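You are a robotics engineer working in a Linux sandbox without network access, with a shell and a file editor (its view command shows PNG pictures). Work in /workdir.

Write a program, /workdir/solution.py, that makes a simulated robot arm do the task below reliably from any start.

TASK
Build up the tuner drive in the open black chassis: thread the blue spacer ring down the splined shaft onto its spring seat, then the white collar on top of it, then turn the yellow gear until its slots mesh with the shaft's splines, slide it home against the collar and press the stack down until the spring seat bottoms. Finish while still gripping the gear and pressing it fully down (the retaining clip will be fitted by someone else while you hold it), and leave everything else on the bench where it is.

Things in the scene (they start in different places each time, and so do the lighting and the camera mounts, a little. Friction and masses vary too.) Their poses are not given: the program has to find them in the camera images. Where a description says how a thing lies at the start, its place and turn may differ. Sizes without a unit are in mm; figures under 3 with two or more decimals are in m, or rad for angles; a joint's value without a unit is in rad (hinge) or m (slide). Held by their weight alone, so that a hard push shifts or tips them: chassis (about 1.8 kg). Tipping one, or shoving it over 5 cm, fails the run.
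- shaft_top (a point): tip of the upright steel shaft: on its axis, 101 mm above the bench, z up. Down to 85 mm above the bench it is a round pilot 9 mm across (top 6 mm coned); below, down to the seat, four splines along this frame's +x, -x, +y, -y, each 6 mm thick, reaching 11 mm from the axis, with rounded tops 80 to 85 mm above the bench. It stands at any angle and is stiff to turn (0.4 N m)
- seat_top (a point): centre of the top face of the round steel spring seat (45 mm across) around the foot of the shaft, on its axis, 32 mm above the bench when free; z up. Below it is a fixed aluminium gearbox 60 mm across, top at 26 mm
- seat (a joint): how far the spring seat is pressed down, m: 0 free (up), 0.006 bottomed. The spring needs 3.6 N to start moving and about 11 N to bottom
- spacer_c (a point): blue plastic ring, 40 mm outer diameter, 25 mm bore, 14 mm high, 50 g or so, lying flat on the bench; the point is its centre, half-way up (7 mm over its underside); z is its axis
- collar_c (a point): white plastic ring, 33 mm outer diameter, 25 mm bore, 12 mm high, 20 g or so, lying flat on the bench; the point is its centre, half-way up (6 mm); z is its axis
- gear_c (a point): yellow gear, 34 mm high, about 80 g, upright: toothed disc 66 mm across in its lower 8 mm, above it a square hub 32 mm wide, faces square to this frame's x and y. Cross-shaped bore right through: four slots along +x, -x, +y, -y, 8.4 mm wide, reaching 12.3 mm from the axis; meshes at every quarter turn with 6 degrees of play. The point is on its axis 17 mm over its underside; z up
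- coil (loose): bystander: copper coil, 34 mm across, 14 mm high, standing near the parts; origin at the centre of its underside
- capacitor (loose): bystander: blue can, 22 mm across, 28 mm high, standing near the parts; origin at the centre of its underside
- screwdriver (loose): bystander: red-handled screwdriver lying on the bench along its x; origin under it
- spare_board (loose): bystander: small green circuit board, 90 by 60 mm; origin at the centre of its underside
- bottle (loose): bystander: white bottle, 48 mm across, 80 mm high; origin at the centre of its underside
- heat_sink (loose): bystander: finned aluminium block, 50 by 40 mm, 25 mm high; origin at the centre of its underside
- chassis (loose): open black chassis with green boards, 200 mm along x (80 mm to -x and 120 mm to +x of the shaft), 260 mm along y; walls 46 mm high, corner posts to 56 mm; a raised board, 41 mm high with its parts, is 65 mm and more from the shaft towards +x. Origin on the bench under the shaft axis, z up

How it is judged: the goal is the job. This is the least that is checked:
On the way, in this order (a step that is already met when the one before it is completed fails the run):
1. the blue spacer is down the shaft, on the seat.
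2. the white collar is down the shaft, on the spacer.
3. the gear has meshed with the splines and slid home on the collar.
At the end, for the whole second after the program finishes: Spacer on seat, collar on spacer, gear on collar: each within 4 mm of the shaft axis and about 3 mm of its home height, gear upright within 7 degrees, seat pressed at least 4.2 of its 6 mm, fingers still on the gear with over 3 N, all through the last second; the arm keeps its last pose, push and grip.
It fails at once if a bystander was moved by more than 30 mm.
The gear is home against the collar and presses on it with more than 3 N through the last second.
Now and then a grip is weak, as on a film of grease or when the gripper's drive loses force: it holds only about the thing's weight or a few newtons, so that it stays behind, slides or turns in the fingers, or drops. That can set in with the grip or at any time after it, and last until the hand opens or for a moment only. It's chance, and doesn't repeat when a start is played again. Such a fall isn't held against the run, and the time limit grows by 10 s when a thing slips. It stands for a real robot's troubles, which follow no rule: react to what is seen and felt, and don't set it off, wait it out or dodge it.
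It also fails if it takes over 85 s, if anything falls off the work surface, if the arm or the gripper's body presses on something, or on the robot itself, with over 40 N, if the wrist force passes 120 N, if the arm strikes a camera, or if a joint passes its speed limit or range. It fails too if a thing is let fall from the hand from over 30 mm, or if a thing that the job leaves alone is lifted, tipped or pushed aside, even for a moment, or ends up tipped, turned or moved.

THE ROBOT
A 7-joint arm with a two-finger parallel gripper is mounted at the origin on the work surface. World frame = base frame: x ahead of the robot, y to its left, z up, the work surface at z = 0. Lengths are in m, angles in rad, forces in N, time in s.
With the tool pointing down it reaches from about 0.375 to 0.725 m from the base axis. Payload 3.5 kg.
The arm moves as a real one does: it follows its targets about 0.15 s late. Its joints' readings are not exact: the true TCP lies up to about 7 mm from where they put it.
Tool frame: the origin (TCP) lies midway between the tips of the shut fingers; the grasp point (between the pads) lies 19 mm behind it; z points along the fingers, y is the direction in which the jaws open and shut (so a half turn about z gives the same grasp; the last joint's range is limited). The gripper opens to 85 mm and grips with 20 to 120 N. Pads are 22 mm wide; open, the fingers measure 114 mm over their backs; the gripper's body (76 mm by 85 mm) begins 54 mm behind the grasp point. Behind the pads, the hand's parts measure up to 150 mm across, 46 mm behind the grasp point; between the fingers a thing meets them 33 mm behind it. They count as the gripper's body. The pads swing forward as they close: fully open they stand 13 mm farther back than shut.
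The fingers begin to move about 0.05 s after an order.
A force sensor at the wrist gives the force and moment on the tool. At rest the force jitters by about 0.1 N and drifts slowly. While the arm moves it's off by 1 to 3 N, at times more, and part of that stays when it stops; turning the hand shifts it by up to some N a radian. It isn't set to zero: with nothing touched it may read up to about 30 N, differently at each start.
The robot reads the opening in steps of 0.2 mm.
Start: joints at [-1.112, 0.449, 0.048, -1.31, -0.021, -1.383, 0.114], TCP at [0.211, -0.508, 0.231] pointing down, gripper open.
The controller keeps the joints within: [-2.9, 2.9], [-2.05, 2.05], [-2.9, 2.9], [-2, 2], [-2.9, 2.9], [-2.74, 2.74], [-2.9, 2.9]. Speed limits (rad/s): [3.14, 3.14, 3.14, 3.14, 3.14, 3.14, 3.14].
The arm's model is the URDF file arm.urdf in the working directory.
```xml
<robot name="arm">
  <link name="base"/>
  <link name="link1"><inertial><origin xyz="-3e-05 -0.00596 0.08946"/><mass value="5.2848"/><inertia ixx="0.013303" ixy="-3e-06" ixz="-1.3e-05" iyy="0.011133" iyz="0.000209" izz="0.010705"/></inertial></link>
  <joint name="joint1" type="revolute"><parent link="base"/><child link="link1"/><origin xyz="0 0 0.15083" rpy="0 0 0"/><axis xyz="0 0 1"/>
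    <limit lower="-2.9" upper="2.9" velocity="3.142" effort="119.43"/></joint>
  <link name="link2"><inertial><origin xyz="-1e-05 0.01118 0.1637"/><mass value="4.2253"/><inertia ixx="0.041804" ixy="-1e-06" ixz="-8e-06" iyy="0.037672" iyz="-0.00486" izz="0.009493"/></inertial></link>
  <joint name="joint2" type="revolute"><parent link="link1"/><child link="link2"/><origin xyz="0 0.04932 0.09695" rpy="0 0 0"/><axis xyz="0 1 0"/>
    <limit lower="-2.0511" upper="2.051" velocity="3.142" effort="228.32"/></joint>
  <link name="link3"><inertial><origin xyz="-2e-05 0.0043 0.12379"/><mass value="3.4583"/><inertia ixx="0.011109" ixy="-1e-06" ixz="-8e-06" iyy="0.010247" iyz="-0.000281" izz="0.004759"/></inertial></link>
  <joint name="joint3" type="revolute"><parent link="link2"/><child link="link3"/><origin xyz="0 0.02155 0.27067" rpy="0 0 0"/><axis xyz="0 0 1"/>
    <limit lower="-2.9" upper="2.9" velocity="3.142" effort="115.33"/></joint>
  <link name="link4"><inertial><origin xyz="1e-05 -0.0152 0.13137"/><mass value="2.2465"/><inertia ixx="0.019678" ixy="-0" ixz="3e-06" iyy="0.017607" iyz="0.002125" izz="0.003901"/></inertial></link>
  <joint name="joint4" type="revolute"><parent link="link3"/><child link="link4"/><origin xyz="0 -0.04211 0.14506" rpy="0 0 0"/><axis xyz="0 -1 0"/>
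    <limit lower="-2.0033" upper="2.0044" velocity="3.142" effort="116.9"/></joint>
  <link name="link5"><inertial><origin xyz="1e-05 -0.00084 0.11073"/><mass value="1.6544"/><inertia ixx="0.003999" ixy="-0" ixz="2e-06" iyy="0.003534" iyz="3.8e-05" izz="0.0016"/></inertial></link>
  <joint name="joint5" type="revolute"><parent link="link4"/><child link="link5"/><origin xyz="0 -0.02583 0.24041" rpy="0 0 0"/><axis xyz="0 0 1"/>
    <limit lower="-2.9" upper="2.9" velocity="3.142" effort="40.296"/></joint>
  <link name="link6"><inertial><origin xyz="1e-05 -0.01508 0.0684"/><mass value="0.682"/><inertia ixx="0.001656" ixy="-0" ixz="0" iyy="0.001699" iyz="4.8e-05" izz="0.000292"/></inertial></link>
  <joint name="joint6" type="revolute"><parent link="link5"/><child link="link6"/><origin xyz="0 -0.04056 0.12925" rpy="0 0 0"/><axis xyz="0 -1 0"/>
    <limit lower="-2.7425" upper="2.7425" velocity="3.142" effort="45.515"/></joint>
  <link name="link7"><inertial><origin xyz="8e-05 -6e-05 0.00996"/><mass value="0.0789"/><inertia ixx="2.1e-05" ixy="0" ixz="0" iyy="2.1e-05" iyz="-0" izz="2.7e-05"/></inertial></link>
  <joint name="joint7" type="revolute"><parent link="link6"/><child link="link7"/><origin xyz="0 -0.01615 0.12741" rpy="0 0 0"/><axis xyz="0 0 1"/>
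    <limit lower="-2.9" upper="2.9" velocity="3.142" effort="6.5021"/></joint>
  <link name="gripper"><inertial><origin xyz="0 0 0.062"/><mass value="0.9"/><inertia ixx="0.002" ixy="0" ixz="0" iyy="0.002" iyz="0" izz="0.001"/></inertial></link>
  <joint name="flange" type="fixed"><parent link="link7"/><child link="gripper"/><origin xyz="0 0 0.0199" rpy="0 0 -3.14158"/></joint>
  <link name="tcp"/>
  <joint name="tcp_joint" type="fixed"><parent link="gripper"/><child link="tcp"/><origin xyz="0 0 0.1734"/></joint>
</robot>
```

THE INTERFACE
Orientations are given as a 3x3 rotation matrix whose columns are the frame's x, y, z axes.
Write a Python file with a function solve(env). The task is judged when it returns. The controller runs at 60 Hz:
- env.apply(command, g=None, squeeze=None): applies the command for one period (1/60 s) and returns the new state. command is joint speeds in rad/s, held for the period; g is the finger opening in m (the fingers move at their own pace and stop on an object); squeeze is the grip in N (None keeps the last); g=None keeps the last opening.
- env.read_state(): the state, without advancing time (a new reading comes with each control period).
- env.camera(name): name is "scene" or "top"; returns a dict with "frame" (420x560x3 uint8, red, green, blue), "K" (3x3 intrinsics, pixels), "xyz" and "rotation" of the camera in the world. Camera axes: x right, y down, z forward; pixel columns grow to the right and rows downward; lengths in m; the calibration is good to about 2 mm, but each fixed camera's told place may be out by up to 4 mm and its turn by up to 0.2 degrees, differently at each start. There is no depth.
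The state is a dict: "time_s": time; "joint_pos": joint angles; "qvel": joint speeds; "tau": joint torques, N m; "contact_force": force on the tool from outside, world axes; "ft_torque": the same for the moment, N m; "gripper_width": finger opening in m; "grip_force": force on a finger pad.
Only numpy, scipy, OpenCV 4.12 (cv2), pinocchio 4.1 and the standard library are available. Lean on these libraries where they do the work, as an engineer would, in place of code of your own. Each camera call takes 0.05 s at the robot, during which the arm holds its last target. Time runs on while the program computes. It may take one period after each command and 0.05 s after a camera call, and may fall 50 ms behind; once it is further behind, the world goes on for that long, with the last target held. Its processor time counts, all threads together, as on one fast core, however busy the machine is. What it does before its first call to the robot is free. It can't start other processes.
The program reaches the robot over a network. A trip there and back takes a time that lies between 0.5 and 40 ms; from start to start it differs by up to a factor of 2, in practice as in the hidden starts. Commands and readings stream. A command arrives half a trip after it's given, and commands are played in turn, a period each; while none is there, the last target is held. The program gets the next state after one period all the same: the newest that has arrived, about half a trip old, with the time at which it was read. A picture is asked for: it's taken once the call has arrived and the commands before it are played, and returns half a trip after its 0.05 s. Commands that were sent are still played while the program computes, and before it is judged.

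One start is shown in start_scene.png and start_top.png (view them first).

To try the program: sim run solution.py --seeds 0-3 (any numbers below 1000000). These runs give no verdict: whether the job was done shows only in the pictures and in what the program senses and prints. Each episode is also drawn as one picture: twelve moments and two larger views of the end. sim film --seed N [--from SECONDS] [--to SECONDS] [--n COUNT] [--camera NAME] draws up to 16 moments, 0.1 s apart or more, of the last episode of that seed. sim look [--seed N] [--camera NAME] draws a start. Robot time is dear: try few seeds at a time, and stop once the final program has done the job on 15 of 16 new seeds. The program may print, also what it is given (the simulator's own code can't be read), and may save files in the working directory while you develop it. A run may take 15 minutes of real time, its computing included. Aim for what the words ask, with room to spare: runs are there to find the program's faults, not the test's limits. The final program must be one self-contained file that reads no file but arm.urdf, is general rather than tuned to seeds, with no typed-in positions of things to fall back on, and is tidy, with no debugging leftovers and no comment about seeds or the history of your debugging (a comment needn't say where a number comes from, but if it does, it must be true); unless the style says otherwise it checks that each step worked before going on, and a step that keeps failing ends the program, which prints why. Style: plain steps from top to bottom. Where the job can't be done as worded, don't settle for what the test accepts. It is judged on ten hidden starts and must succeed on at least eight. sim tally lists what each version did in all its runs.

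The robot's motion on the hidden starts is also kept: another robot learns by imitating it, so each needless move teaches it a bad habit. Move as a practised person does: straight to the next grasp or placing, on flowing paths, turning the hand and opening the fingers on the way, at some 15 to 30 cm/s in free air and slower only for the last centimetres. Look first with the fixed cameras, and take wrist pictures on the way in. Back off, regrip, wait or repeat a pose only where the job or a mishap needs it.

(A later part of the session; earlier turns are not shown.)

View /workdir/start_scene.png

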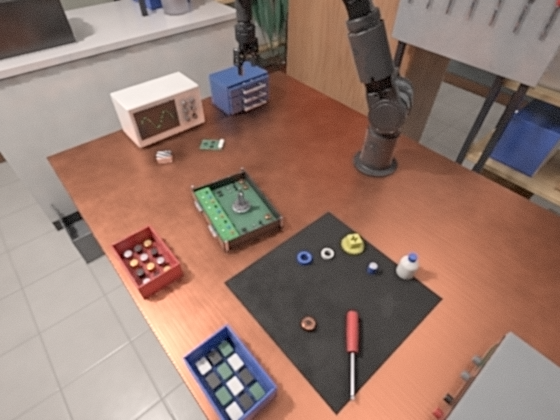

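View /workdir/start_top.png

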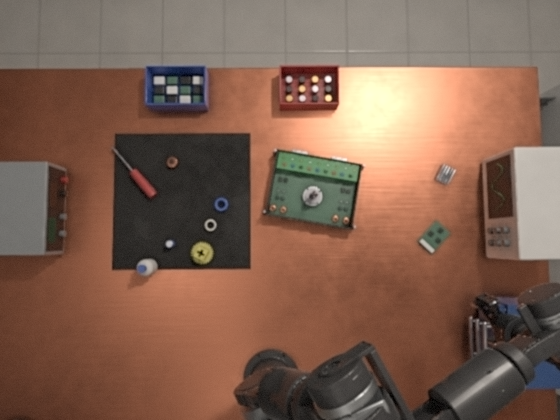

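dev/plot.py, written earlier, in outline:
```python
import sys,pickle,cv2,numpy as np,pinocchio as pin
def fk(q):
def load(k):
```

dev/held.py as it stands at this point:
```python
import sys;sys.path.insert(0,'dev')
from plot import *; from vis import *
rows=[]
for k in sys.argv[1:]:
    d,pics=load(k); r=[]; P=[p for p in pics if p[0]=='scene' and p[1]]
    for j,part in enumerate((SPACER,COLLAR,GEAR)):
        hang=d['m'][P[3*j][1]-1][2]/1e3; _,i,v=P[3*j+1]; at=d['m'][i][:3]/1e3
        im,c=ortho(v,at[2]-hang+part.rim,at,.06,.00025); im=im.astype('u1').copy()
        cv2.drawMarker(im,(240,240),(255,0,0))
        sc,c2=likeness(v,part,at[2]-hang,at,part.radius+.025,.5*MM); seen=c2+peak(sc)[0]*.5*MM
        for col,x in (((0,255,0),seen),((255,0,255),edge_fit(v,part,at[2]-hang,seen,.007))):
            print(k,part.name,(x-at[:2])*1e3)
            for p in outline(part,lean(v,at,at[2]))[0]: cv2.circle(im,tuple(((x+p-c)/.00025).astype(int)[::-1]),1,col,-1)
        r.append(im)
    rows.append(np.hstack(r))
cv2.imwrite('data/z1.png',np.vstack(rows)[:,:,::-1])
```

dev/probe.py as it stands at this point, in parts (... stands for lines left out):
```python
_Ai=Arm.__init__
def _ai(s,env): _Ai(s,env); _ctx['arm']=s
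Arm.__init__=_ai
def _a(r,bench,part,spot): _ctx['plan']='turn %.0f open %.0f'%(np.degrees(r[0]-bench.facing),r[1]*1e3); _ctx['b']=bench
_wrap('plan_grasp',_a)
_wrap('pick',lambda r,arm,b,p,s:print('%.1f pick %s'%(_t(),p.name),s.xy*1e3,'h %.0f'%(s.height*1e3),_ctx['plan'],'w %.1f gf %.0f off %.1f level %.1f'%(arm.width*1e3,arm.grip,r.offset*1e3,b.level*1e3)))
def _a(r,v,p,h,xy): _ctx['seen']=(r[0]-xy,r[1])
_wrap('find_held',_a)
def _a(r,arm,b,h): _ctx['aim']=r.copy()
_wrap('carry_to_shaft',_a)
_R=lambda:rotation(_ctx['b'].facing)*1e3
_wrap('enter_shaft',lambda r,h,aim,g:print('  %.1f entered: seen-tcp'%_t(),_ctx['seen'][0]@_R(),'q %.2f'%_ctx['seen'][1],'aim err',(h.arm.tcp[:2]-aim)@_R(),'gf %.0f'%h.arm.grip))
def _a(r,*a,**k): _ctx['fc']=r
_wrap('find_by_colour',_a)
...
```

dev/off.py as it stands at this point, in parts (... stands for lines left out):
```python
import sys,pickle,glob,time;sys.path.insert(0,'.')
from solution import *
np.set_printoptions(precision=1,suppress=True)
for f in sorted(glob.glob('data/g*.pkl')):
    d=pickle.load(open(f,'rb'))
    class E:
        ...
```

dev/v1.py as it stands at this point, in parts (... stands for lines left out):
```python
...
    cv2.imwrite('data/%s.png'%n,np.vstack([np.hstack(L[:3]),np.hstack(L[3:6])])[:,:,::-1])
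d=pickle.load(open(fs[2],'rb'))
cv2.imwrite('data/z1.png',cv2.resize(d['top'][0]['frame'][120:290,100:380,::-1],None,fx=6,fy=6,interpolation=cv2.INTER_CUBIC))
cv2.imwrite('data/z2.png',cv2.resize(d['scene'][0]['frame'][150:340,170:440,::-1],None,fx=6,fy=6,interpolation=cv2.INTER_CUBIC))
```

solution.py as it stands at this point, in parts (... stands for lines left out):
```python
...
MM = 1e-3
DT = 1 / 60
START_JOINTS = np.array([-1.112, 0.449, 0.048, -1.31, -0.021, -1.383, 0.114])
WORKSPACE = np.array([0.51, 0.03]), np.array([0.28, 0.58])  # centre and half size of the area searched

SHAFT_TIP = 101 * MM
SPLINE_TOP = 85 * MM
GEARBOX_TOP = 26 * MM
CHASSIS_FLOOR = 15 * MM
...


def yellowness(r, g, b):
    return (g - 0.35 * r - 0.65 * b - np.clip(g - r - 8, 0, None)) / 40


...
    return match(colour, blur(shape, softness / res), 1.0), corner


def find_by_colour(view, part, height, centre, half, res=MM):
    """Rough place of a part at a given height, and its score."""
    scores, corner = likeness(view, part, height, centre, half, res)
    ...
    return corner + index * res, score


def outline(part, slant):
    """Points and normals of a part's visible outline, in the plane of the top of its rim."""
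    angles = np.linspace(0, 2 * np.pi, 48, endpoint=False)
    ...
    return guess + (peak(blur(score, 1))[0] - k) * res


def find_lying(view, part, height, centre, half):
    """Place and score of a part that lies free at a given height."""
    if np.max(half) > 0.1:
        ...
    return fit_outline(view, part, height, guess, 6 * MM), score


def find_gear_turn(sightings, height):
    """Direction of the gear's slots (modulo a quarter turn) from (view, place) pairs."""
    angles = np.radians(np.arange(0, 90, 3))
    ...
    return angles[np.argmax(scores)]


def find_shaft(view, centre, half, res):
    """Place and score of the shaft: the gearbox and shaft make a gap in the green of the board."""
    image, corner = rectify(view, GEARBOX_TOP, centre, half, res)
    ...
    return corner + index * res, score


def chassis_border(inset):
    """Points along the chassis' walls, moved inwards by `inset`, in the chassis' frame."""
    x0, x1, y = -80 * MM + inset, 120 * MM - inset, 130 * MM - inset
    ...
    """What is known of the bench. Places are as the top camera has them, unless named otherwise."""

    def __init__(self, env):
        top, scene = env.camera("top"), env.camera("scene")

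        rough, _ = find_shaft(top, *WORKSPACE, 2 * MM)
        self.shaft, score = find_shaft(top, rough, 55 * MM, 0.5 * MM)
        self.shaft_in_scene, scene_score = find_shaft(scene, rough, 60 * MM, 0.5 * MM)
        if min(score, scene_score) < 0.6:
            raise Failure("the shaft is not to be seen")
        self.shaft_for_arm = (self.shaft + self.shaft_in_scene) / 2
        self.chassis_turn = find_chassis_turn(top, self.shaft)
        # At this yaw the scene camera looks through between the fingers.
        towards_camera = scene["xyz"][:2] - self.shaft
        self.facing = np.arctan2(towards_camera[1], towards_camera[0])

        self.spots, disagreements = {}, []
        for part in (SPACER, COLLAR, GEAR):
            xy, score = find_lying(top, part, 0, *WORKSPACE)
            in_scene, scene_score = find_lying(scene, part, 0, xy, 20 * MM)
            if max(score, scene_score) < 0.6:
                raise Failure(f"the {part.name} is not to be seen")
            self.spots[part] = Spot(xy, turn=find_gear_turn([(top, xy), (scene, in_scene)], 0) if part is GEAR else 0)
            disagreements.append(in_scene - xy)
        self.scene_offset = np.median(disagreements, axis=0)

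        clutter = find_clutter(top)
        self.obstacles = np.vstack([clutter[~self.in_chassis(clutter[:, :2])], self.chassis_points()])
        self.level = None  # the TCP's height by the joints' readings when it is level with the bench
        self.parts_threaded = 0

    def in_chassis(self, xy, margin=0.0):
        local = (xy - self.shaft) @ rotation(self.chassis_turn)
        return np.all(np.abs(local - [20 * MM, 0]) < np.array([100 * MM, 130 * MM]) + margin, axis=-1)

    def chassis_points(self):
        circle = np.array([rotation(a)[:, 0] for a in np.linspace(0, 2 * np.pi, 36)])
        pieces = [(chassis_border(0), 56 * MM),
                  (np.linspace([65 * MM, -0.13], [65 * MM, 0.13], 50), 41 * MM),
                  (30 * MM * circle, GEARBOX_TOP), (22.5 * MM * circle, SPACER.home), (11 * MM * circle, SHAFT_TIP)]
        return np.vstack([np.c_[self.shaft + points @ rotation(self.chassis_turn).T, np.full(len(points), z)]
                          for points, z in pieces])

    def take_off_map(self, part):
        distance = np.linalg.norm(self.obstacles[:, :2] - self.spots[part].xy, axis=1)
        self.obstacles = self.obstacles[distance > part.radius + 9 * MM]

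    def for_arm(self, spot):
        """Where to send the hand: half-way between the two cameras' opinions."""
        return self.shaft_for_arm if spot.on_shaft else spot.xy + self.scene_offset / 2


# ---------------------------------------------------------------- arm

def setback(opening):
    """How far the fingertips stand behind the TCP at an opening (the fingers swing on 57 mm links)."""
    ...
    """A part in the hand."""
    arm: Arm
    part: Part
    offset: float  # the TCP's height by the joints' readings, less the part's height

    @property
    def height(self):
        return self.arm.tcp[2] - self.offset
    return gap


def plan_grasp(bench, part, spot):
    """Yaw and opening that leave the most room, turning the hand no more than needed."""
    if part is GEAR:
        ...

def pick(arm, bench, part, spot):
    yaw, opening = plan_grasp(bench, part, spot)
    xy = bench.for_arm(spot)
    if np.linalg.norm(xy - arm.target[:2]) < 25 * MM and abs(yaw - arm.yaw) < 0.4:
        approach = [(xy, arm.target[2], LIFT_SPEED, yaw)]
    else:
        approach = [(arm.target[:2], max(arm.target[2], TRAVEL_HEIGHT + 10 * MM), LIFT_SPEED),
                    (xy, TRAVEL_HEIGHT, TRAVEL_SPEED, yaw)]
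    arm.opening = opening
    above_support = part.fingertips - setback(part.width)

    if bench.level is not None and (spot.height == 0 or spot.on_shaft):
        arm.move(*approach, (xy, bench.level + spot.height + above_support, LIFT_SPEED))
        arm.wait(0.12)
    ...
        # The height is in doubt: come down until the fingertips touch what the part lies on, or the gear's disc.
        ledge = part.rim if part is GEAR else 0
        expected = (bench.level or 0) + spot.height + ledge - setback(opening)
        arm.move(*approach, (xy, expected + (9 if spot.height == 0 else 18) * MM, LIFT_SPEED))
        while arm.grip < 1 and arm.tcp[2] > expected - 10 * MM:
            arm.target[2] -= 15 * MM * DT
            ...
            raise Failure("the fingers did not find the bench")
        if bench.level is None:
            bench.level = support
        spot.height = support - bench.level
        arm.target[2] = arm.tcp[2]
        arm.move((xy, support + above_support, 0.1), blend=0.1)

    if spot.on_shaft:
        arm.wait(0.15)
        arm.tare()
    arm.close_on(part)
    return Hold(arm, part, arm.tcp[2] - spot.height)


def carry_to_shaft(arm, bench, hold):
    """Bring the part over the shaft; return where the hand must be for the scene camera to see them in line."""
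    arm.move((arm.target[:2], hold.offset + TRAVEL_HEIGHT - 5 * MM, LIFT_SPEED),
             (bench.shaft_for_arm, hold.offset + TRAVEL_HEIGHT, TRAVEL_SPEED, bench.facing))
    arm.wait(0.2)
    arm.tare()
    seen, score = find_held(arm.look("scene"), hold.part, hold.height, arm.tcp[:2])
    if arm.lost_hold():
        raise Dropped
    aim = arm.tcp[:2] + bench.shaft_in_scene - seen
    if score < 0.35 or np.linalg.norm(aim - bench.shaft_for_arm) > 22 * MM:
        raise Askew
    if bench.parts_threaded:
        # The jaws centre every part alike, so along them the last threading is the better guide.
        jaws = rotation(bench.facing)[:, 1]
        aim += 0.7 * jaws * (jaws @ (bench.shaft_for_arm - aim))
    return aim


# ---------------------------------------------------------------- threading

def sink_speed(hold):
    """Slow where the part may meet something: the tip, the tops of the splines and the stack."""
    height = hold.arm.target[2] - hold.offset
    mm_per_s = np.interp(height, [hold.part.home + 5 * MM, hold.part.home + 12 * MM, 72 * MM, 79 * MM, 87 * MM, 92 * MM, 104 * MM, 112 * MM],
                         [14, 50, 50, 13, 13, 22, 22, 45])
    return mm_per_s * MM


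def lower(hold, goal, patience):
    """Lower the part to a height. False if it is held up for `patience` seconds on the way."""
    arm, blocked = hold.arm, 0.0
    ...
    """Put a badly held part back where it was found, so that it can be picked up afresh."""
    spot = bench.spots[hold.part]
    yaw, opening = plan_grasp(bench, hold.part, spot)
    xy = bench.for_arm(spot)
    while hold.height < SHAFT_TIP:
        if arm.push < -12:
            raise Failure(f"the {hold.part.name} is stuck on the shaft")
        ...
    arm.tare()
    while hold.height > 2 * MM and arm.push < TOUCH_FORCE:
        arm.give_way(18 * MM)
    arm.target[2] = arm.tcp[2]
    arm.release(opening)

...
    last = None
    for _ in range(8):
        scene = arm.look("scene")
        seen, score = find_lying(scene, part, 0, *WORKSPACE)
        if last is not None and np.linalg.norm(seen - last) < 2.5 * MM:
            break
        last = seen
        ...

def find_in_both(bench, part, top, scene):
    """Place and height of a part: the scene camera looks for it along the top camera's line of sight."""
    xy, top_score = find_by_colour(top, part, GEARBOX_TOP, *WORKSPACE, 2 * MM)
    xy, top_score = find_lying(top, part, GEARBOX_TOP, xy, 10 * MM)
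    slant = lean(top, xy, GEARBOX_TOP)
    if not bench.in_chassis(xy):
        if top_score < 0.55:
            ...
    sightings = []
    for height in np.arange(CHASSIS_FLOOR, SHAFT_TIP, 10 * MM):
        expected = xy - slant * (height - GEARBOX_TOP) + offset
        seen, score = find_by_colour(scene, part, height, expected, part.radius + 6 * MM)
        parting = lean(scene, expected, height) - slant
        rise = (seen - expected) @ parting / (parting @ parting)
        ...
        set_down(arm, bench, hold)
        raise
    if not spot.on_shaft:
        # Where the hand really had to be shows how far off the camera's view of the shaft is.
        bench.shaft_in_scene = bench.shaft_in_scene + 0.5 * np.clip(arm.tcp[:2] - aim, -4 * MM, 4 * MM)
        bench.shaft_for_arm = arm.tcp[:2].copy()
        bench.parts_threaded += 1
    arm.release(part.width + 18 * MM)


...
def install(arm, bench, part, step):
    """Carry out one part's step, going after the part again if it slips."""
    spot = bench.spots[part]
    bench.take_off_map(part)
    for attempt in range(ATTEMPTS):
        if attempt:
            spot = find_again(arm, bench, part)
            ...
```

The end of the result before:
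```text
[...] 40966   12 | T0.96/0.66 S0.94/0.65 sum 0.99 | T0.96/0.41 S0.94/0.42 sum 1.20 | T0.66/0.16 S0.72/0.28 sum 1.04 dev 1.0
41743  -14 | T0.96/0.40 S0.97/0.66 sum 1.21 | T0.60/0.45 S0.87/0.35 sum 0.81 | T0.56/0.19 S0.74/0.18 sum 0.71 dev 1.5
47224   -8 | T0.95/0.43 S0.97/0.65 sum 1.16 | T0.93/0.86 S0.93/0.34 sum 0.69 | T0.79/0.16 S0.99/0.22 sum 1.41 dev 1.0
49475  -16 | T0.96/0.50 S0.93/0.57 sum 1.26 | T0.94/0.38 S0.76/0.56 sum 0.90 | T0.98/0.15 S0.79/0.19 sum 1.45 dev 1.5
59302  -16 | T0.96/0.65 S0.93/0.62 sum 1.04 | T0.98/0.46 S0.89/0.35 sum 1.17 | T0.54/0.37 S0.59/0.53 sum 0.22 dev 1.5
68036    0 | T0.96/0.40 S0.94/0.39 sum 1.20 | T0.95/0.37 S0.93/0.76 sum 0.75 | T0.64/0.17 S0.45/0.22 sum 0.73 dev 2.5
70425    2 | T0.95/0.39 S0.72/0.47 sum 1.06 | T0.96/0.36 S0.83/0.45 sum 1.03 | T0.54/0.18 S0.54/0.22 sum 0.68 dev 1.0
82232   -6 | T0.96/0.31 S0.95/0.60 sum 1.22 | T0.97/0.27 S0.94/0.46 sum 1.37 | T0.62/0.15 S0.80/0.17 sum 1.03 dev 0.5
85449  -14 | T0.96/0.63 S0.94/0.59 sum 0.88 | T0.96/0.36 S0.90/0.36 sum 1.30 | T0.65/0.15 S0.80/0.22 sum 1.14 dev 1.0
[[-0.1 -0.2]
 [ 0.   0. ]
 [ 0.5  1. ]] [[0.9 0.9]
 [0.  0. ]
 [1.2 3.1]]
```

```bash
cd /workdir; sed -i 's|np.clip(g - r - 8, 0, None)) / 40|np.clip(g - r - 8, 0, None)) / 26|' solution.py; cat > dev/held.py <<'E'
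import sys,glob;sys.path[:0]=['dev','.']
from plot import load
from solution import *
import solution as s
np.set_printoptions(precision=1,suppress=True,linewidth=200,sign=' ')
def cases(keys):
  for k in keys:
    d,pics=load(k)
    if len(pics)<3: continue
    T,S=pics[0][2],pics[1][2]; r,_=find_shaft(T,*WORKSPACE,.002); ss,q=find_shaft(S,r,.06,.0005); t=S['xyz'][:2]-r; face=np.arctan2(t[1],t[0])
    for n,i,v in pics[2:]:
        w=d['w'][i-1]; z=d['m'][i][2]
        if n!='scene' or z<115 or not .025<w<.041: continue
        part=SPACER if w>.035 else GEAR if d['gf'][i-1]>52 else COLLAR
        j=i-1
        while d['w'][j]<w+.002: j-=1
        off=d['m'][j+12][2]/1e3; at=d['m'][i][:3]/1e3
        lim=(.086 if part is GEAR else .06)+off
        on=np.where(d['m'][i:,2]/1e3<lim)[0]
        if len(on): yield k,part,v,at[2]-off,at[:2],ss-(d['m'][i+on[0]][:2]/1e3-at[:2]),face
def cross(v,h,xy,face,reach=.012):
    res=.0005; im,c=rectify(v,h+HUB_TOP,xy,reach+.013,res); o=np.abs(grid(.019,res)@rotation(face))
    t=blur((o.min(-1)>4.2*MM)|(o.max(-1)>12.3*MM),5)[12:-12,12:-12]
    i,q=peak(cv2.matchTemplate(np.log(im[...,:2].mean(-1)+10),t,cv2.TM_CCOEFF_NORMED)); return c+(i+26)*res,q
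if __name__=='__main__':
  keys=[f[6:-4] for f in sorted(glob.glob('data/r*.pkl'))]
  C=list(cases(keys))
  for P in (SPACER,COLLAR,GEAR):
    print(P.name); E=[]
    for k,part,v,h,at,true,face in C:
        if part is not P: continue
        R=rotation(face)*1e3
        c,q=find_by_colour(v,part,h,at,part.radius+.03); e=fit_outline(v,part,h,true,.007)
        v2=dict(v,frame=np.log(v['frame']+15.)*70-190); e2=fit_outline(v2,part,h,true,.007); c2,q2=find_by_colour(v2,part,h,at,part.radius+.03)
        row=[c,c2,e,e2]; x=''
        if P is GEAR: g,qq=cross(v,h,true,face); row.append(g); x='%.2f'%qq
        row=(np.array(row)-true)@R; E.append(row); print(' %8s %.2f %.2f'%(k,q,q2),*row,x)
    print('  mean',*np.mean(E,0),'std',*np.std(E,0))
E
python dev/held.py
```

```text
spacer
    02516 0.95 0.72 [-1.6  0.4] [-3.8  0.1] [ 0.  0.] [-0.1 -0.7] 
    08971 0.74 0.76 [ 2.6 -0.6] [ 3.5 -0.2] [-9.   2.2] [-8.5  1.3] 
  13798_0 0.90 0.62 [ 1.8 -1.2] [ 1.8 -1.2] [ 2.6  2.6] [ 2.6  2.6] 
  17785_0 0.93 0.72 [ 1.3  2.4] [-0.   2.9] [-0.2  0.4] [-0.2  0.4] 
    30013 0.96 0.70 [ 0.2 -1.2] [-2.8 -1.9] [ 1.1  0.1] [ 0.9  0.5] 
  32250_0 0.73 0.54 [-2.  0.] [-3.   1.8] [ 0.5 -0.9] [ 0.5 -0.9] 
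    33490 0.94 0.64 [ 0.4  0.2] [-0.  1.] [-0.4 -0.2] [-0.4 -0.2] 
  75536_0 0.74 0.51 [-4.6 -1.7] [-5.7 -0. ] [-1.1 -1.9] [-1.5 -2.2] 
  mean [-0.2 -0.2] [-1.3  0.3] [-0.8  0.3] [-0.9  0.1] std [ 2.2  1.2] [ 2.9  1.5] [ 3.2  1.4] [ 3.1  1.4]
collar
    02516 0.90 0.49 [ 0.2 -0.5] [ 0.2 -0.5] [ 0.5 -0.8] [ 1.1 -1.7] 
    02516 0.94 0.52 [ 0.5 -0.8] [ 0.5 -0.8] [ 0.3 -0.4] [ 1.  -0.6] 
    02516 0.93 0.52 [ 0.8 -0.4] [ 0.8 -0.4] [ 0.  0.] [ 0.4  0.3] 
    02516 0.94 0.53 [ 1.3 -0.4] [ 1.3 -0.4] [ 0.4  0.3] [ 0.4  0.3] 
    08971 0.31 0.23 [ 0.2  1.6] [ 0.6  3. ] [ 2.9 -1.3] [ 2.9 -1.3] 
    08971 0.20 0.16 [ 0.8  1.9] [ 0.8  4.1] [ 2.9 -0.2] [ 2.7  0.2] 
  13798_0 0.67 0.26 [ 3.  -0.8] [ 3.  -0.8] [ 2.  -0.6] [ 1.6 -0.8] 
  17785_0 0.72 0.28 [ 1.2  1.7] [ 1.2  1.7] [ 1.1  1.1] [ 0.9  1.6] 
    30013 0.94 0.52 [ 1.1 -1. ] [ 0.5 -0.2] [ 1.4 -0.3] [ 1.4 -0.3] 
  32250_0 0.45 0.24 [ 2.2 -0.9] [ 3.  -0.5] [ 0.9 -0.6] [-0.2 -0.7] 
    33490 0.52 0.34 [ 2.3  0.3] [ 2.3  0.3] [-0.2 -0.7] [-0.2 -0.7] 
    33490 0.64 0.39 [ 1.6  0.2] [ 0.7 -0.3] [ 0.  0.] [ 0.  -1.1] 
    33490 0.50 0.32 [ 0.8  0.5] [-0.1 -0. ] [ 1.1  0. ] [ 2.  -0.6] 
    33490 0.50 0.29 [-0.3 -0.2] [-1.2 -0.7] [-0.2  0.4] [ 1.5  1.4] 
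  75536_0 0.33 0.16 [ 0.2 -3.4] [ 1.1 -2.8] [-0.4 -2.1] [-1.9 -2.5] 
  mean [ 1.  -0.2] [ 1.   0.1] [ 0.9 -0.3] [ 0.9 -0.4] std [ 0.9  1.3] [ 1.1  1.6] [ 1.   0.7] [ 1.2  1. ]
gear
    08971 0.74 0.40 [10.4 -0.3] [ 3.3 -4. ] [ 2.7  1.4] [ 3.8  1.4] [ 6.1 -2. ] 0.83
  13798_0 0.95 0.34 [ 8.1 -1.4] [-5.8 -1.2] [ 2.1  2.3] [ 6.8  2.1] [-0.2  0.4] 0.71
  17785_0 0.94 0.32 [ 8.6  0.8] [-0.8  4. ] [ 1.3 -1.6] [ 1.1 -2.2] [-2.7 -1.3] 0.43
    30013 0.95 0.34 [ 4.9 -0. ] [-10.1   1.4] [ 2.9  0. ] [ 3.5 -3.7] [ 2.8 -0.7] 0.56
  32250_0 0.52 0.32 [ 9.9  1. ] [ 1.5 -2.6] [ 0.4  1.4] [ 0.8  1.6] [ 8.8 -1.4] 0.69
  75536_0 0.40 0.27 [ 11.3   1.2] [ 8.   2.5] [-4.3  5.5] [-1.   4.2] [13.6 -0.5] 0.69
  mean [ 8.9  0.2] [-0.6  0. ] [ 0.8  1.5] [ 2.5  0.5] [ 4.7 -0.9] std [ 2.1  0.9] [ 5.9  2.8] [ 2.5  2.2] [ 2.5  2.7] [ 5.5  0.8]
```

```bash
cd /workdir; python - <<'E'
s=open('solution.py').read()
def rep(a,b,new):
    global s
    i=s.index(a); j=s.index(b,i); s=s[:i]+new+s[j:]
rep("def find_lying","def find_gear_turn",'''def find_lying(view, part, height, centre, reach):
    """Place and score of a part that lies free at a given height, within `reach` of a place."""
    xy, score = find_by_colour(view, part, height, centre, reach)
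    if part is GEAR:  # its shaded side pulls the colour off centre
        xy = fit_outline(view, part, height, xy, 3 * MM)
    return xy, score


def find_held(view, part, height, tcp_xy):
    """Place and score of a part between the fingers: the mean of what its colour and its outline say."""
    xy, score = find_by_colour(view, part, height, tcp_xy, 26 * MM)
    if part is GEAR:  # the fingers hide the far half of the disc, which makes it seem nearer
        slant = lean(view, xy, height)
        xy = xy + 8 * MM * slant / np.linalg.norm(slant)
    return (xy + fit_outline(view, part, height, xy, 3.5 * MM)) / 2, score


''')
rep("def find_by_colour","def outline",'''def find_by_colour(view, part, height, centre, reach):
    """Place and score of the best likeness within `reach` of a place."""
    scores, corner = likeness(view, part, height, centre, reach + part.radius + 10 * MM, MM)
    margin = round(part.radius / MM) + 10
    index, score = peak(scores[margin:-margin, margin:-margin])
    return corner + (index + margin) * MM, score


def best_place(in_top, in_scene, corner, allowed=True):
    """Best place in two maps of the workspace, allowing for the cameras' disagreement."""
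    slack = np.ones((15, 15))
    total = np.maximum(in_top + cv2.dilate(in_scene, slack) * 0.9, in_scene + cv2.dilate(in_top, slack) * 0.9)
    return corner + peak(total * allowed)[0] * SEARCH_RES


''')
rep("def find_shaft","def chassis_border",'''def shaft_likeness(view, centre, half, res):
    """A map like `likeness` for the shaft: with its gearbox it makes a gap in the green of the board."""
    image, corner = rectify(view, GEARBOX_TOP, centre, half, res)
    points, slant = grid(42 * MM, res), lean(view, centre, GEARBOX_TOP)
    metal = (cylinder(points, 30 * MM, slant, CHASSIS_FLOOR - GEARBOX_TOP, 0)
             | cylinder(points, 9 * MM, slant, 0, SPLINE_TOP - GEARBOX_TOP))
    return match(greenness(*cv2.split(image)), blur(~metal, 4 * MM / res), 0.4), corner


def find_shaft(view, guess):
    res = 0.5 * MM
    scores, corner = shaft_likeness(view, guess, 60 * MM, res)
    index, score = peak(scores)
    return corner + index * res, score


''')
rep("        top, scene = env.camera(","    def in_chassis",'''        top, scene = env.camera("top"), env.camera("scene")

        (in_top, corner), (in_scene, _) = (shaft_likeness(view, *WORKSPACE, SEARCH_RES) for view in (top, scene))
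        rough = best_place(in_top, in_scene, corner)
        shaft = find_shaft(top, rough), find_shaft(scene, rough)
        self.shaft = max(shaft, key=lambda sighting: sighting[1])[0] if shaft[0][1] < SURE else shaft[0][0]
        self.chassis_turn = find_chassis_turn(top, self.shaft)

        self.open_bench = ~self.in_chassis(corner + np.stack(np.indices(in_top.shape), -1) * SEARCH_RES, 5 * MM)
        sightings = {}
        for part in (SPACER, COLLAR, GEAR):
            maps = [likeness(view, part, 0, *WORKSPACE, SEARCH_RES)[0] for view in (top, scene)]
            rough = best_place(*maps, corner, self.open_bench)
            sightings[part] = [find_lying(view, part, 0, rough, 18 * MM) for view in (top, scene)]

        # Glare can blind one camera to a thing; what both see gives the offset between them.
        offsets = [b - a for (a, a_score), (b, b_score) in (*sightings.values(), shaft) if min(a_score, b_score) > SURE]
        if not offsets:
            raise Failure("the cameras do not see any one thing in common")
        self.scene_offset = np.median(offsets, axis=0)
        self.shaft, self.shaft_in_scene = self.reconcile("shaft", *shaft)
        self.spots = {}
        for part, sighting in sightings.items():
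            xy, xy_in_scene = self.reconcile(part.name, *sighting)
            self.spots[part] = Spot(xy, turn=find_gear_turn([(top, xy), (scene, xy_in_scene)], 0) if part is GEAR else 0)

        clutter = find_clutter(top)
        self.obstacles = np.vstack([clutter[~self.in_chassis(clutter[:, :2])], self.chassis_points()])
        # At this yaw the scene camera looks through between the fingers.
        towards_camera = scene["xyz"][:2] - self.shaft
        self.facing = np.arctan2(towards_camera[1], towards_camera[0])
        # Parts picked up at the same yaw sit alike in the fingers, and the gear's hub leaves the least choice.
        self.usual_yaw = self.facing
        self.usual_yaw, _ = plan_grasp(self, GEAR, self.spots[GEAR], gone=(SPACER, COLLAR, GEAR))

        self.level = None    # the TCP's height by the joints' readings when it is level with the bench
        self.shaft_for_arm = (self.shaft + self.shaft_in_scene) / 2
        self.threadings = []  # for each ring: the yaw it was picked up at, and where the hand was with it on the shaft

    def reconcile(self, name, in_top, in_scene):
        """A thing's place for each of the cameras, one standing in for the other where that is unsure."""
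        (top_xy, top_score), (scene_xy, scene_score) = in_top, in_scene
        if max(top_score, scene_score) < SURE:
            raise Failure(f"the {name} is not to be seen")
        if min(top_score, scene_score) > SURE and np.linalg.norm(scene_xy - top_xy - self.scene_offset) < 8 * MM:
            return top_xy, scene_xy
        if top_score >= scene_score:
            return top_xy, top_xy + self.scene_offset
        return scene_xy - self.scene_offset, scene_xy

''')
rep("    def take_off_map","    def for_arm",'''    def obstacles_without(self, parts):
        kept = self.obstacles
        for part in parts:
            kept = kept[np.linalg.norm(kept[:, :2] - self.spots[part].xy, axis=1) > part.radius + 9 * MM]
        return kept

''')
s=s.replace("    bench.take_off_map(part)\n","    bench.obstacles = bench.obstacles_without([part])\n")
s=s.replace("# centre and half size of the area searched\n","# centre and half size of the area searched\nSEARCH_RES = 2 * MM\nSURE = 0.55  # score from which a sighting is believed\n")
rep("def plan_grasp","def pick(",'''def plan_grasp(bench, part, spot, gone=()):
    """Yaw and opening that leave the most room, as near the usual yaw as that allows."""
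    if part is GEAR:
        nearest = (spot.turn - bench.facing + np.pi / 4) % (np.pi / 2) - np.pi / 4
        yaws = bench.facing + np.array([nearest, nearest - np.copysign(np.pi / 2, nearest)])
    else:
        yaws = bench.usual_yaw + np.radians(np.arange(-180, 180, 5))
        yaws = yaws[(yaws > bench.facing - np.radians(105)) & (yaws < bench.facing + np.radians(75))]
    preferred = bench.facing if spot.on_shaft else bench.usual_yaw
    obstacles = bench.obstacles_without(gone) - np.r_[spot.xy, spot.height + part.fingertips]
    distance = np.linalg.norm(obstacles[:, :2], axis=1)
    obstacles = obstacles[(distance < 0.12) & (distance > (35 * MM if spot.on_shaft else 0))]
    options = [(min(clearance(obstacles, yaw, part.width + spare), spare / 2 + 3 * MM), yaw, spare)
               for yaw in yaws for spare in (26 * MM, 20 * MM, 14 * MM)]
    room, yaw, spare = max(options, key=lambda option: option[0] - 2 * MM * abs(option[1] - preferred))
    if room < -3 * MM:
        raise Failure(f"there is no room for the fingers around the {part.name}")
    return yaw, part.width + spare


''')
s=s.replace("""less the part's height
""","""less the part's height
    picked_at: float  # yaw of the hand; NaN if the part did not come from the open bench
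""")
s=s.replace("return Hold(arm, part, arm.tcp[2] - spot.height)","return Hold(arm, part, arm.tcp[2] - spot.height, yaw if from_bench else np.nan)")
s=s.replace("    xy = bench.for_arm(spot)\n    if np.linalg","    xy = bench.for_arm(spot)\n    from_bench = spot.height == 0\n    if np.linalg")
s=s.replace("(spot.height == 0 or spot.on_shaft)","(from_bench or spot.on_shaft)").replace("(9 if spot.height == 0 else 18)","(9 if from_bench else 18)").replace("        spot.height = support - bench.level\n","").replace("    above_support = part.fingertips - setback(part.width)\n","    above_support = part.fingertips - setback(part.width)\n    height = spot.height\n").replace("        arm.target[2] = arm.tcp[2]\n        arm.move((xy, support","        height = support - bench.level\n        arm.target[2] = arm.tcp[2]\n        arm.move((xy, support").replace("arm.tcp[2] - spot.height, yaw","arm.tcp[2] - height, yaw")
rep("def carry_to_shaft","# ---------------------------------------------------------------- threading",'''def carry_to_shaft(arm, bench, hold):
    """Bring the part over the shaft, and work out where the hand must be to have the two in line."""
    arm.move((arm.target[:2], hold.offset + TRAVEL_HEIGHT - 5 * MM, LIFT_SPEED),
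             (bench.shaft_for_arm, hold.offset + TRAVEL_HEIGHT, TRAVEL_SPEED, bench.facing))
    arm.wait(0.2)
    arm.tare()
    scene = arm.look("scene")
    if arm.lost_hold():
        raise Dropped
    seen, score = find_held(scene, hold.part, hold.height, arm.tcp[:2])
    by_eye = arm.tcp[:2] + bench.shaft_in_scene - seen if score > 0.1 else bench.shaft_for_arm
    if not bench.threadings:
        return by_eye

    # The jaws centre every part alike, so between them the last threading is the better guide.
    ahead, across = rotation(bench.facing).T
    aim = by_eye + 0.75 * across * (across @ (bench.shaft_for_arm - by_eye))
    # Along the pads, a ring that was picked up at about the same yaw gives a second opinion.
    alike = [xy for yaw, xy in bench.threadings if abs(yaw - hold.picked_at) < 0.45]
    if alike:
        nearer = ahead @ (np.mean(alike, axis=0) - by_eye)
        if nearer > 7 * MM:  # a part that has slid down in the fingers only seems nearer to the camera
            hold.offset += nearer / np.linalg.norm(lean(scene, seen, hold.height))
            aim += nearer * ahead
        else:
            aim += 0.5 * nearer * ahead
    return aim


''')
rep("        # Where the hand really had","    arm.release(part.width + 18",'''        bench.shaft_for_arm = arm.tcp[:2]
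        bench.threadings.append((hold.picked_at, arm.tcp[:2]))
''')
s=s.replace("""        seen, score = find_lying(scene, part, 0, *WORKSPACE)
""","""        scores, corner = likeness(scene, part, 0, *WORKSPACE, SEARCH_RES)
        seen, score = find_lying(scene, part, 0, corner + peak(scores)[0] * SEARCH_RES, 4 * MM)
""")
s=s.replace("""    xy, top_score = find_by_colour(top, part, GEARBOX_TOP, *WORKSPACE, 2 * MM)
    xy, top_score = find_lying(top, part, GEARBOX_TOP, xy, 10 * MM)
""","""    scores, corner = likeness(top, part, GEARBOX_TOP, *WORKSPACE, SEARCH_RES)
    xy, top_score = find_lying(top, part, GEARBOX_TOP, corner + peak(scores)[0] * SEARCH_RES, 4 * MM)
""").replace("expected, part.radius + 6 * MM)","expected, 12 * MM)")
open('solution.py','w').write(s)
s=open('dev/probe.py').read().replace("def _a(r,bench,part,spot):","def _a(r,bench,part,spot,**k):").replace("def _a(r,arm,b,h): _ctx['aim']=r.copy()","def _a(r,arm,b,h): _ctx['aim']=r.copy(); _ctx['x']='eye-aim %s off %.1f'%((b.shaft_in_scene-_ctx['seen'][0]-r)@_R(),h.offset*1e3)").replace("'gf %.0f'%h.arm.grip))","'gf %.0f'%h.arm.grip,_ctx['x']))")
open('dev/probe.py','w').write(s)
E
cat > dev/off.py <<'E'
import sys,pickle,glob,time;sys.path.insert(0,'.')
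from solution import *
np.set_printoptions(precision=0,suppress=True)
L=[]
for f in sorted(glob.glob('data/g*.pkl')):
    d=pickle.load(open(f,'rb'))
    class E:
        camera=staticmethod(lambda n:d[n][0])
    t=time.time(); b=Bench(E); t=time.time()-t
    o='%s %.2f %s %s'%(f[8:13],t,b.shaft*1e3,(b.shaft_in_scene-b.shaft-b.scene_offset)*1e3)
    im,c=rectify(d['top'][0],.014,np.array([.52,.2]),np.array([.25,.36]),.002); im=im.astype('u1').copy()
    for x in b.obstacles:
        i=((x[:2]-c)/.002).astype(int)
        if x[2]>.05 and i.min()>=0 and i[0]<251 and i[1]<361: im[tuple(i)]=(255,0,255)
    for p in (SPACER,COLLAR,GEAR):
        b.obstacles=b.obstacles_without([p]); y,g=plan_grasp(b,p,b.spots[p])
        o+=' | r%.0f %4.0f %.0f %5.1f'%(np.hypot(*b.spots[p].xy)*1e3,np.degrees(y-b.facing),(g-p.width)*1e3,clearance(b.obstacles-np.r_[b.spots[p].xy,p.fingertips],y,g)*1e3)
        P=b.spots[p].xy+(np.array([[1,1],[1,-1],[-1,-1],[-1,1]])*[.011,g/2+.0145])@rotation(y).T
        cv2.polylines(im,[((P-c)/.002)[:,::-1].astype('i4')],True,(0,255,0),1)
    print(o); L.append(im)
L=L+[L[0]*0]*(-len(L)%5); cv2.imwrite('data/z2.png',np.vstack([np.hstack(L[i:i+5]) for i in range(0,len(L),5)])[:,:,::-1])
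E
python dev/off.py
```

View /workdir/data/z2.png

```text
30013 0.13 [ 496. -233.] [ 0. -1.] | r575   20 26  42.5 | r598   75 26   8.2 | r520   20 26  85.3
8971. 0.12 [ 604. -152.] [0. 1.] | r432   39 26  27.2 | r675  -11 26  16.3 | r534   39 26  39.4
33490 0.14 [ 478. -308.] [ 3. -1.] | r553  -63 26  16.2 | r556    2 26  53.0 | r470    2 26  50.4
2516. 0.12 [ 430. -277.] [3. 4.] | r696  -12 26  27.7 | r514  -12 26  57.3 | r633  -12 26 102.6
13798 0.12 [ 548. -192.] [ 1. -4.] | r664  -31 26  25.0 | r557  -31 26  99.9 | r703  -31 26  61.1
75536 0.12 [524. -95.] [ 1. -1.] | r704   -2 26  21.4 | r560   -2 26  50.3 | r625   -2 26  33.8
01640 0.12 [ 504. -207.] [0. 0.] | r630   23 26  52.1 | r620   23 26  96.5 | r424   23 26 107.4
17785 0.13 [ 615. -144.] [-1. -2.] | r568  -10 26  17.2 | r497  -10 26  59.0 | r586  -10 26  90.3
32250 0.13 [ 560. -157.] [-0. -2.] | r696  -16 26  19.1 | r452  -16 26  23.4 | r488  -16 26  52.6
06445 0.12 [ 580. -338.] [-1. -2.] | r574    2 26  47.2 | r463   -3 26  17.2 | r497    2 26  52.1
11103 0.12 [ 572. -219.] [-1. -2.] | r669  -44 26  16.2 | r433  -39 26  16.8 | r602  -39 26 106.2
13647 0.12 [511. -70.] [-0.  1.] | r643  -26 26  34.3 | r558  -26 26  32.7 | r630  -26 26  68.0
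15415 0.12 [ 525. -196.] [ 0. -3.] | r584   21 26  38.9 | r438   21 26  30.9 | r525   21 26  87.6
17087 0.12 [ 582. -134.] [-0.  1.] | r507  -72 26  69.3 | r609  -72 26  30.8 | r588  -72 20  14.6
18425 0.12 [ 454. -189.] [0. 2.] | r650  -15 26  16.9 | r458  -25 26  38.0 | r603  -25 26  71.0
21845 0.12 [ 536. -207.] [ 2. -0.] | r702    2 26  73.2 | r622    2 26  28.7 | r508    2 26  86.4
26823 0.12 [ 434. -260.] [-1.  1.] | r641   -6 26  19.2 | r480   -1 26  17.4 | r569   -6 26  55.8
27355 0.12 [ 606. -207.] [0. 0.] | r595  -38 26  72.8 | r478  -38 26  16.8 | r707  -38 26  47.0
27378 0.12 [ 415. -217.] [1. 0.] | r607   -8 26  62.7 | r470  -48 26  19.0 | r655   -8 26  55.3
27696 0.12 [457. -94.] [0. 1.] | r589   25 26  30.5 | r549   25 26  33.7 | r668   25 26  49.9
32645 0.12 [ 593. -166.] [2. 0.] | r448   -0 26  56.7 | r668   -0 26  77.1 | r687   -0 26  41.5
35230 0.12 [620. -33.] [-1.  0.] | r571  -15 26  38.6 | r528  -15 26  54.1 | r664  -15 26  42.9
35595 0.12 [ 460. -203.] [ 2. -1.] | r652   13 26  32.2 | r712   13 26  96.4 | r486   13 26  45.2
36783 0.12 [ 570. -270.] [0. 0.] | r651    2 26  19.5 | r649  -13 26  92.9 | r470  -13 26  14.7
40966 0.12 [580. -67.] [-1.  1.] | r493  -91 26  17.4 | r556  -66 26  98.0 | r589  -66 26   8.3
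41743 0.12 [ 450. -229.] [1. 1.] | r590   -5 26  62.7 | r485   -5 26  90.7 | r458   -5 26  44.0
47224 0.12 [ 474. -260.] [-1. -0.] | r682   29 26  36.7 | r527   29 26 102.5 | r560   29 26 111.7
49475 0.12 [ 436. -270.] [-1. -0.] | r498    1 26 120.0 | r544    1 26 105.1 | r528    1 26  -1.0
59302 0.12 [ 544. -160.] [-1.  1.] | r611  -16 26  40.5 | r708  -16 26  22.4 | r516  -16 26  30.3
68036 0.12 [ 564. -199.] [ 2. -0.] | r479   10 26  17.0 | r724   40 26  17.3 | r498   25 26  79.5
70425 0.13 [ 507. -215.] [-2. -2.] | r538   10 26  33.2 | r473    5 26  16.0 | r557   10 26  78.6
82232 0.13 [ 559. -327.] [ 2. -1.] | r651    4 26  46.5 | r503    4 26  19.5 | r524    4 26 142.3
85449 0.13 [ 510. -215.] [0. 0.] | r498  -21 26  32.4 | r684  -51 26  16.8 | r658  -21 26 116.2
```

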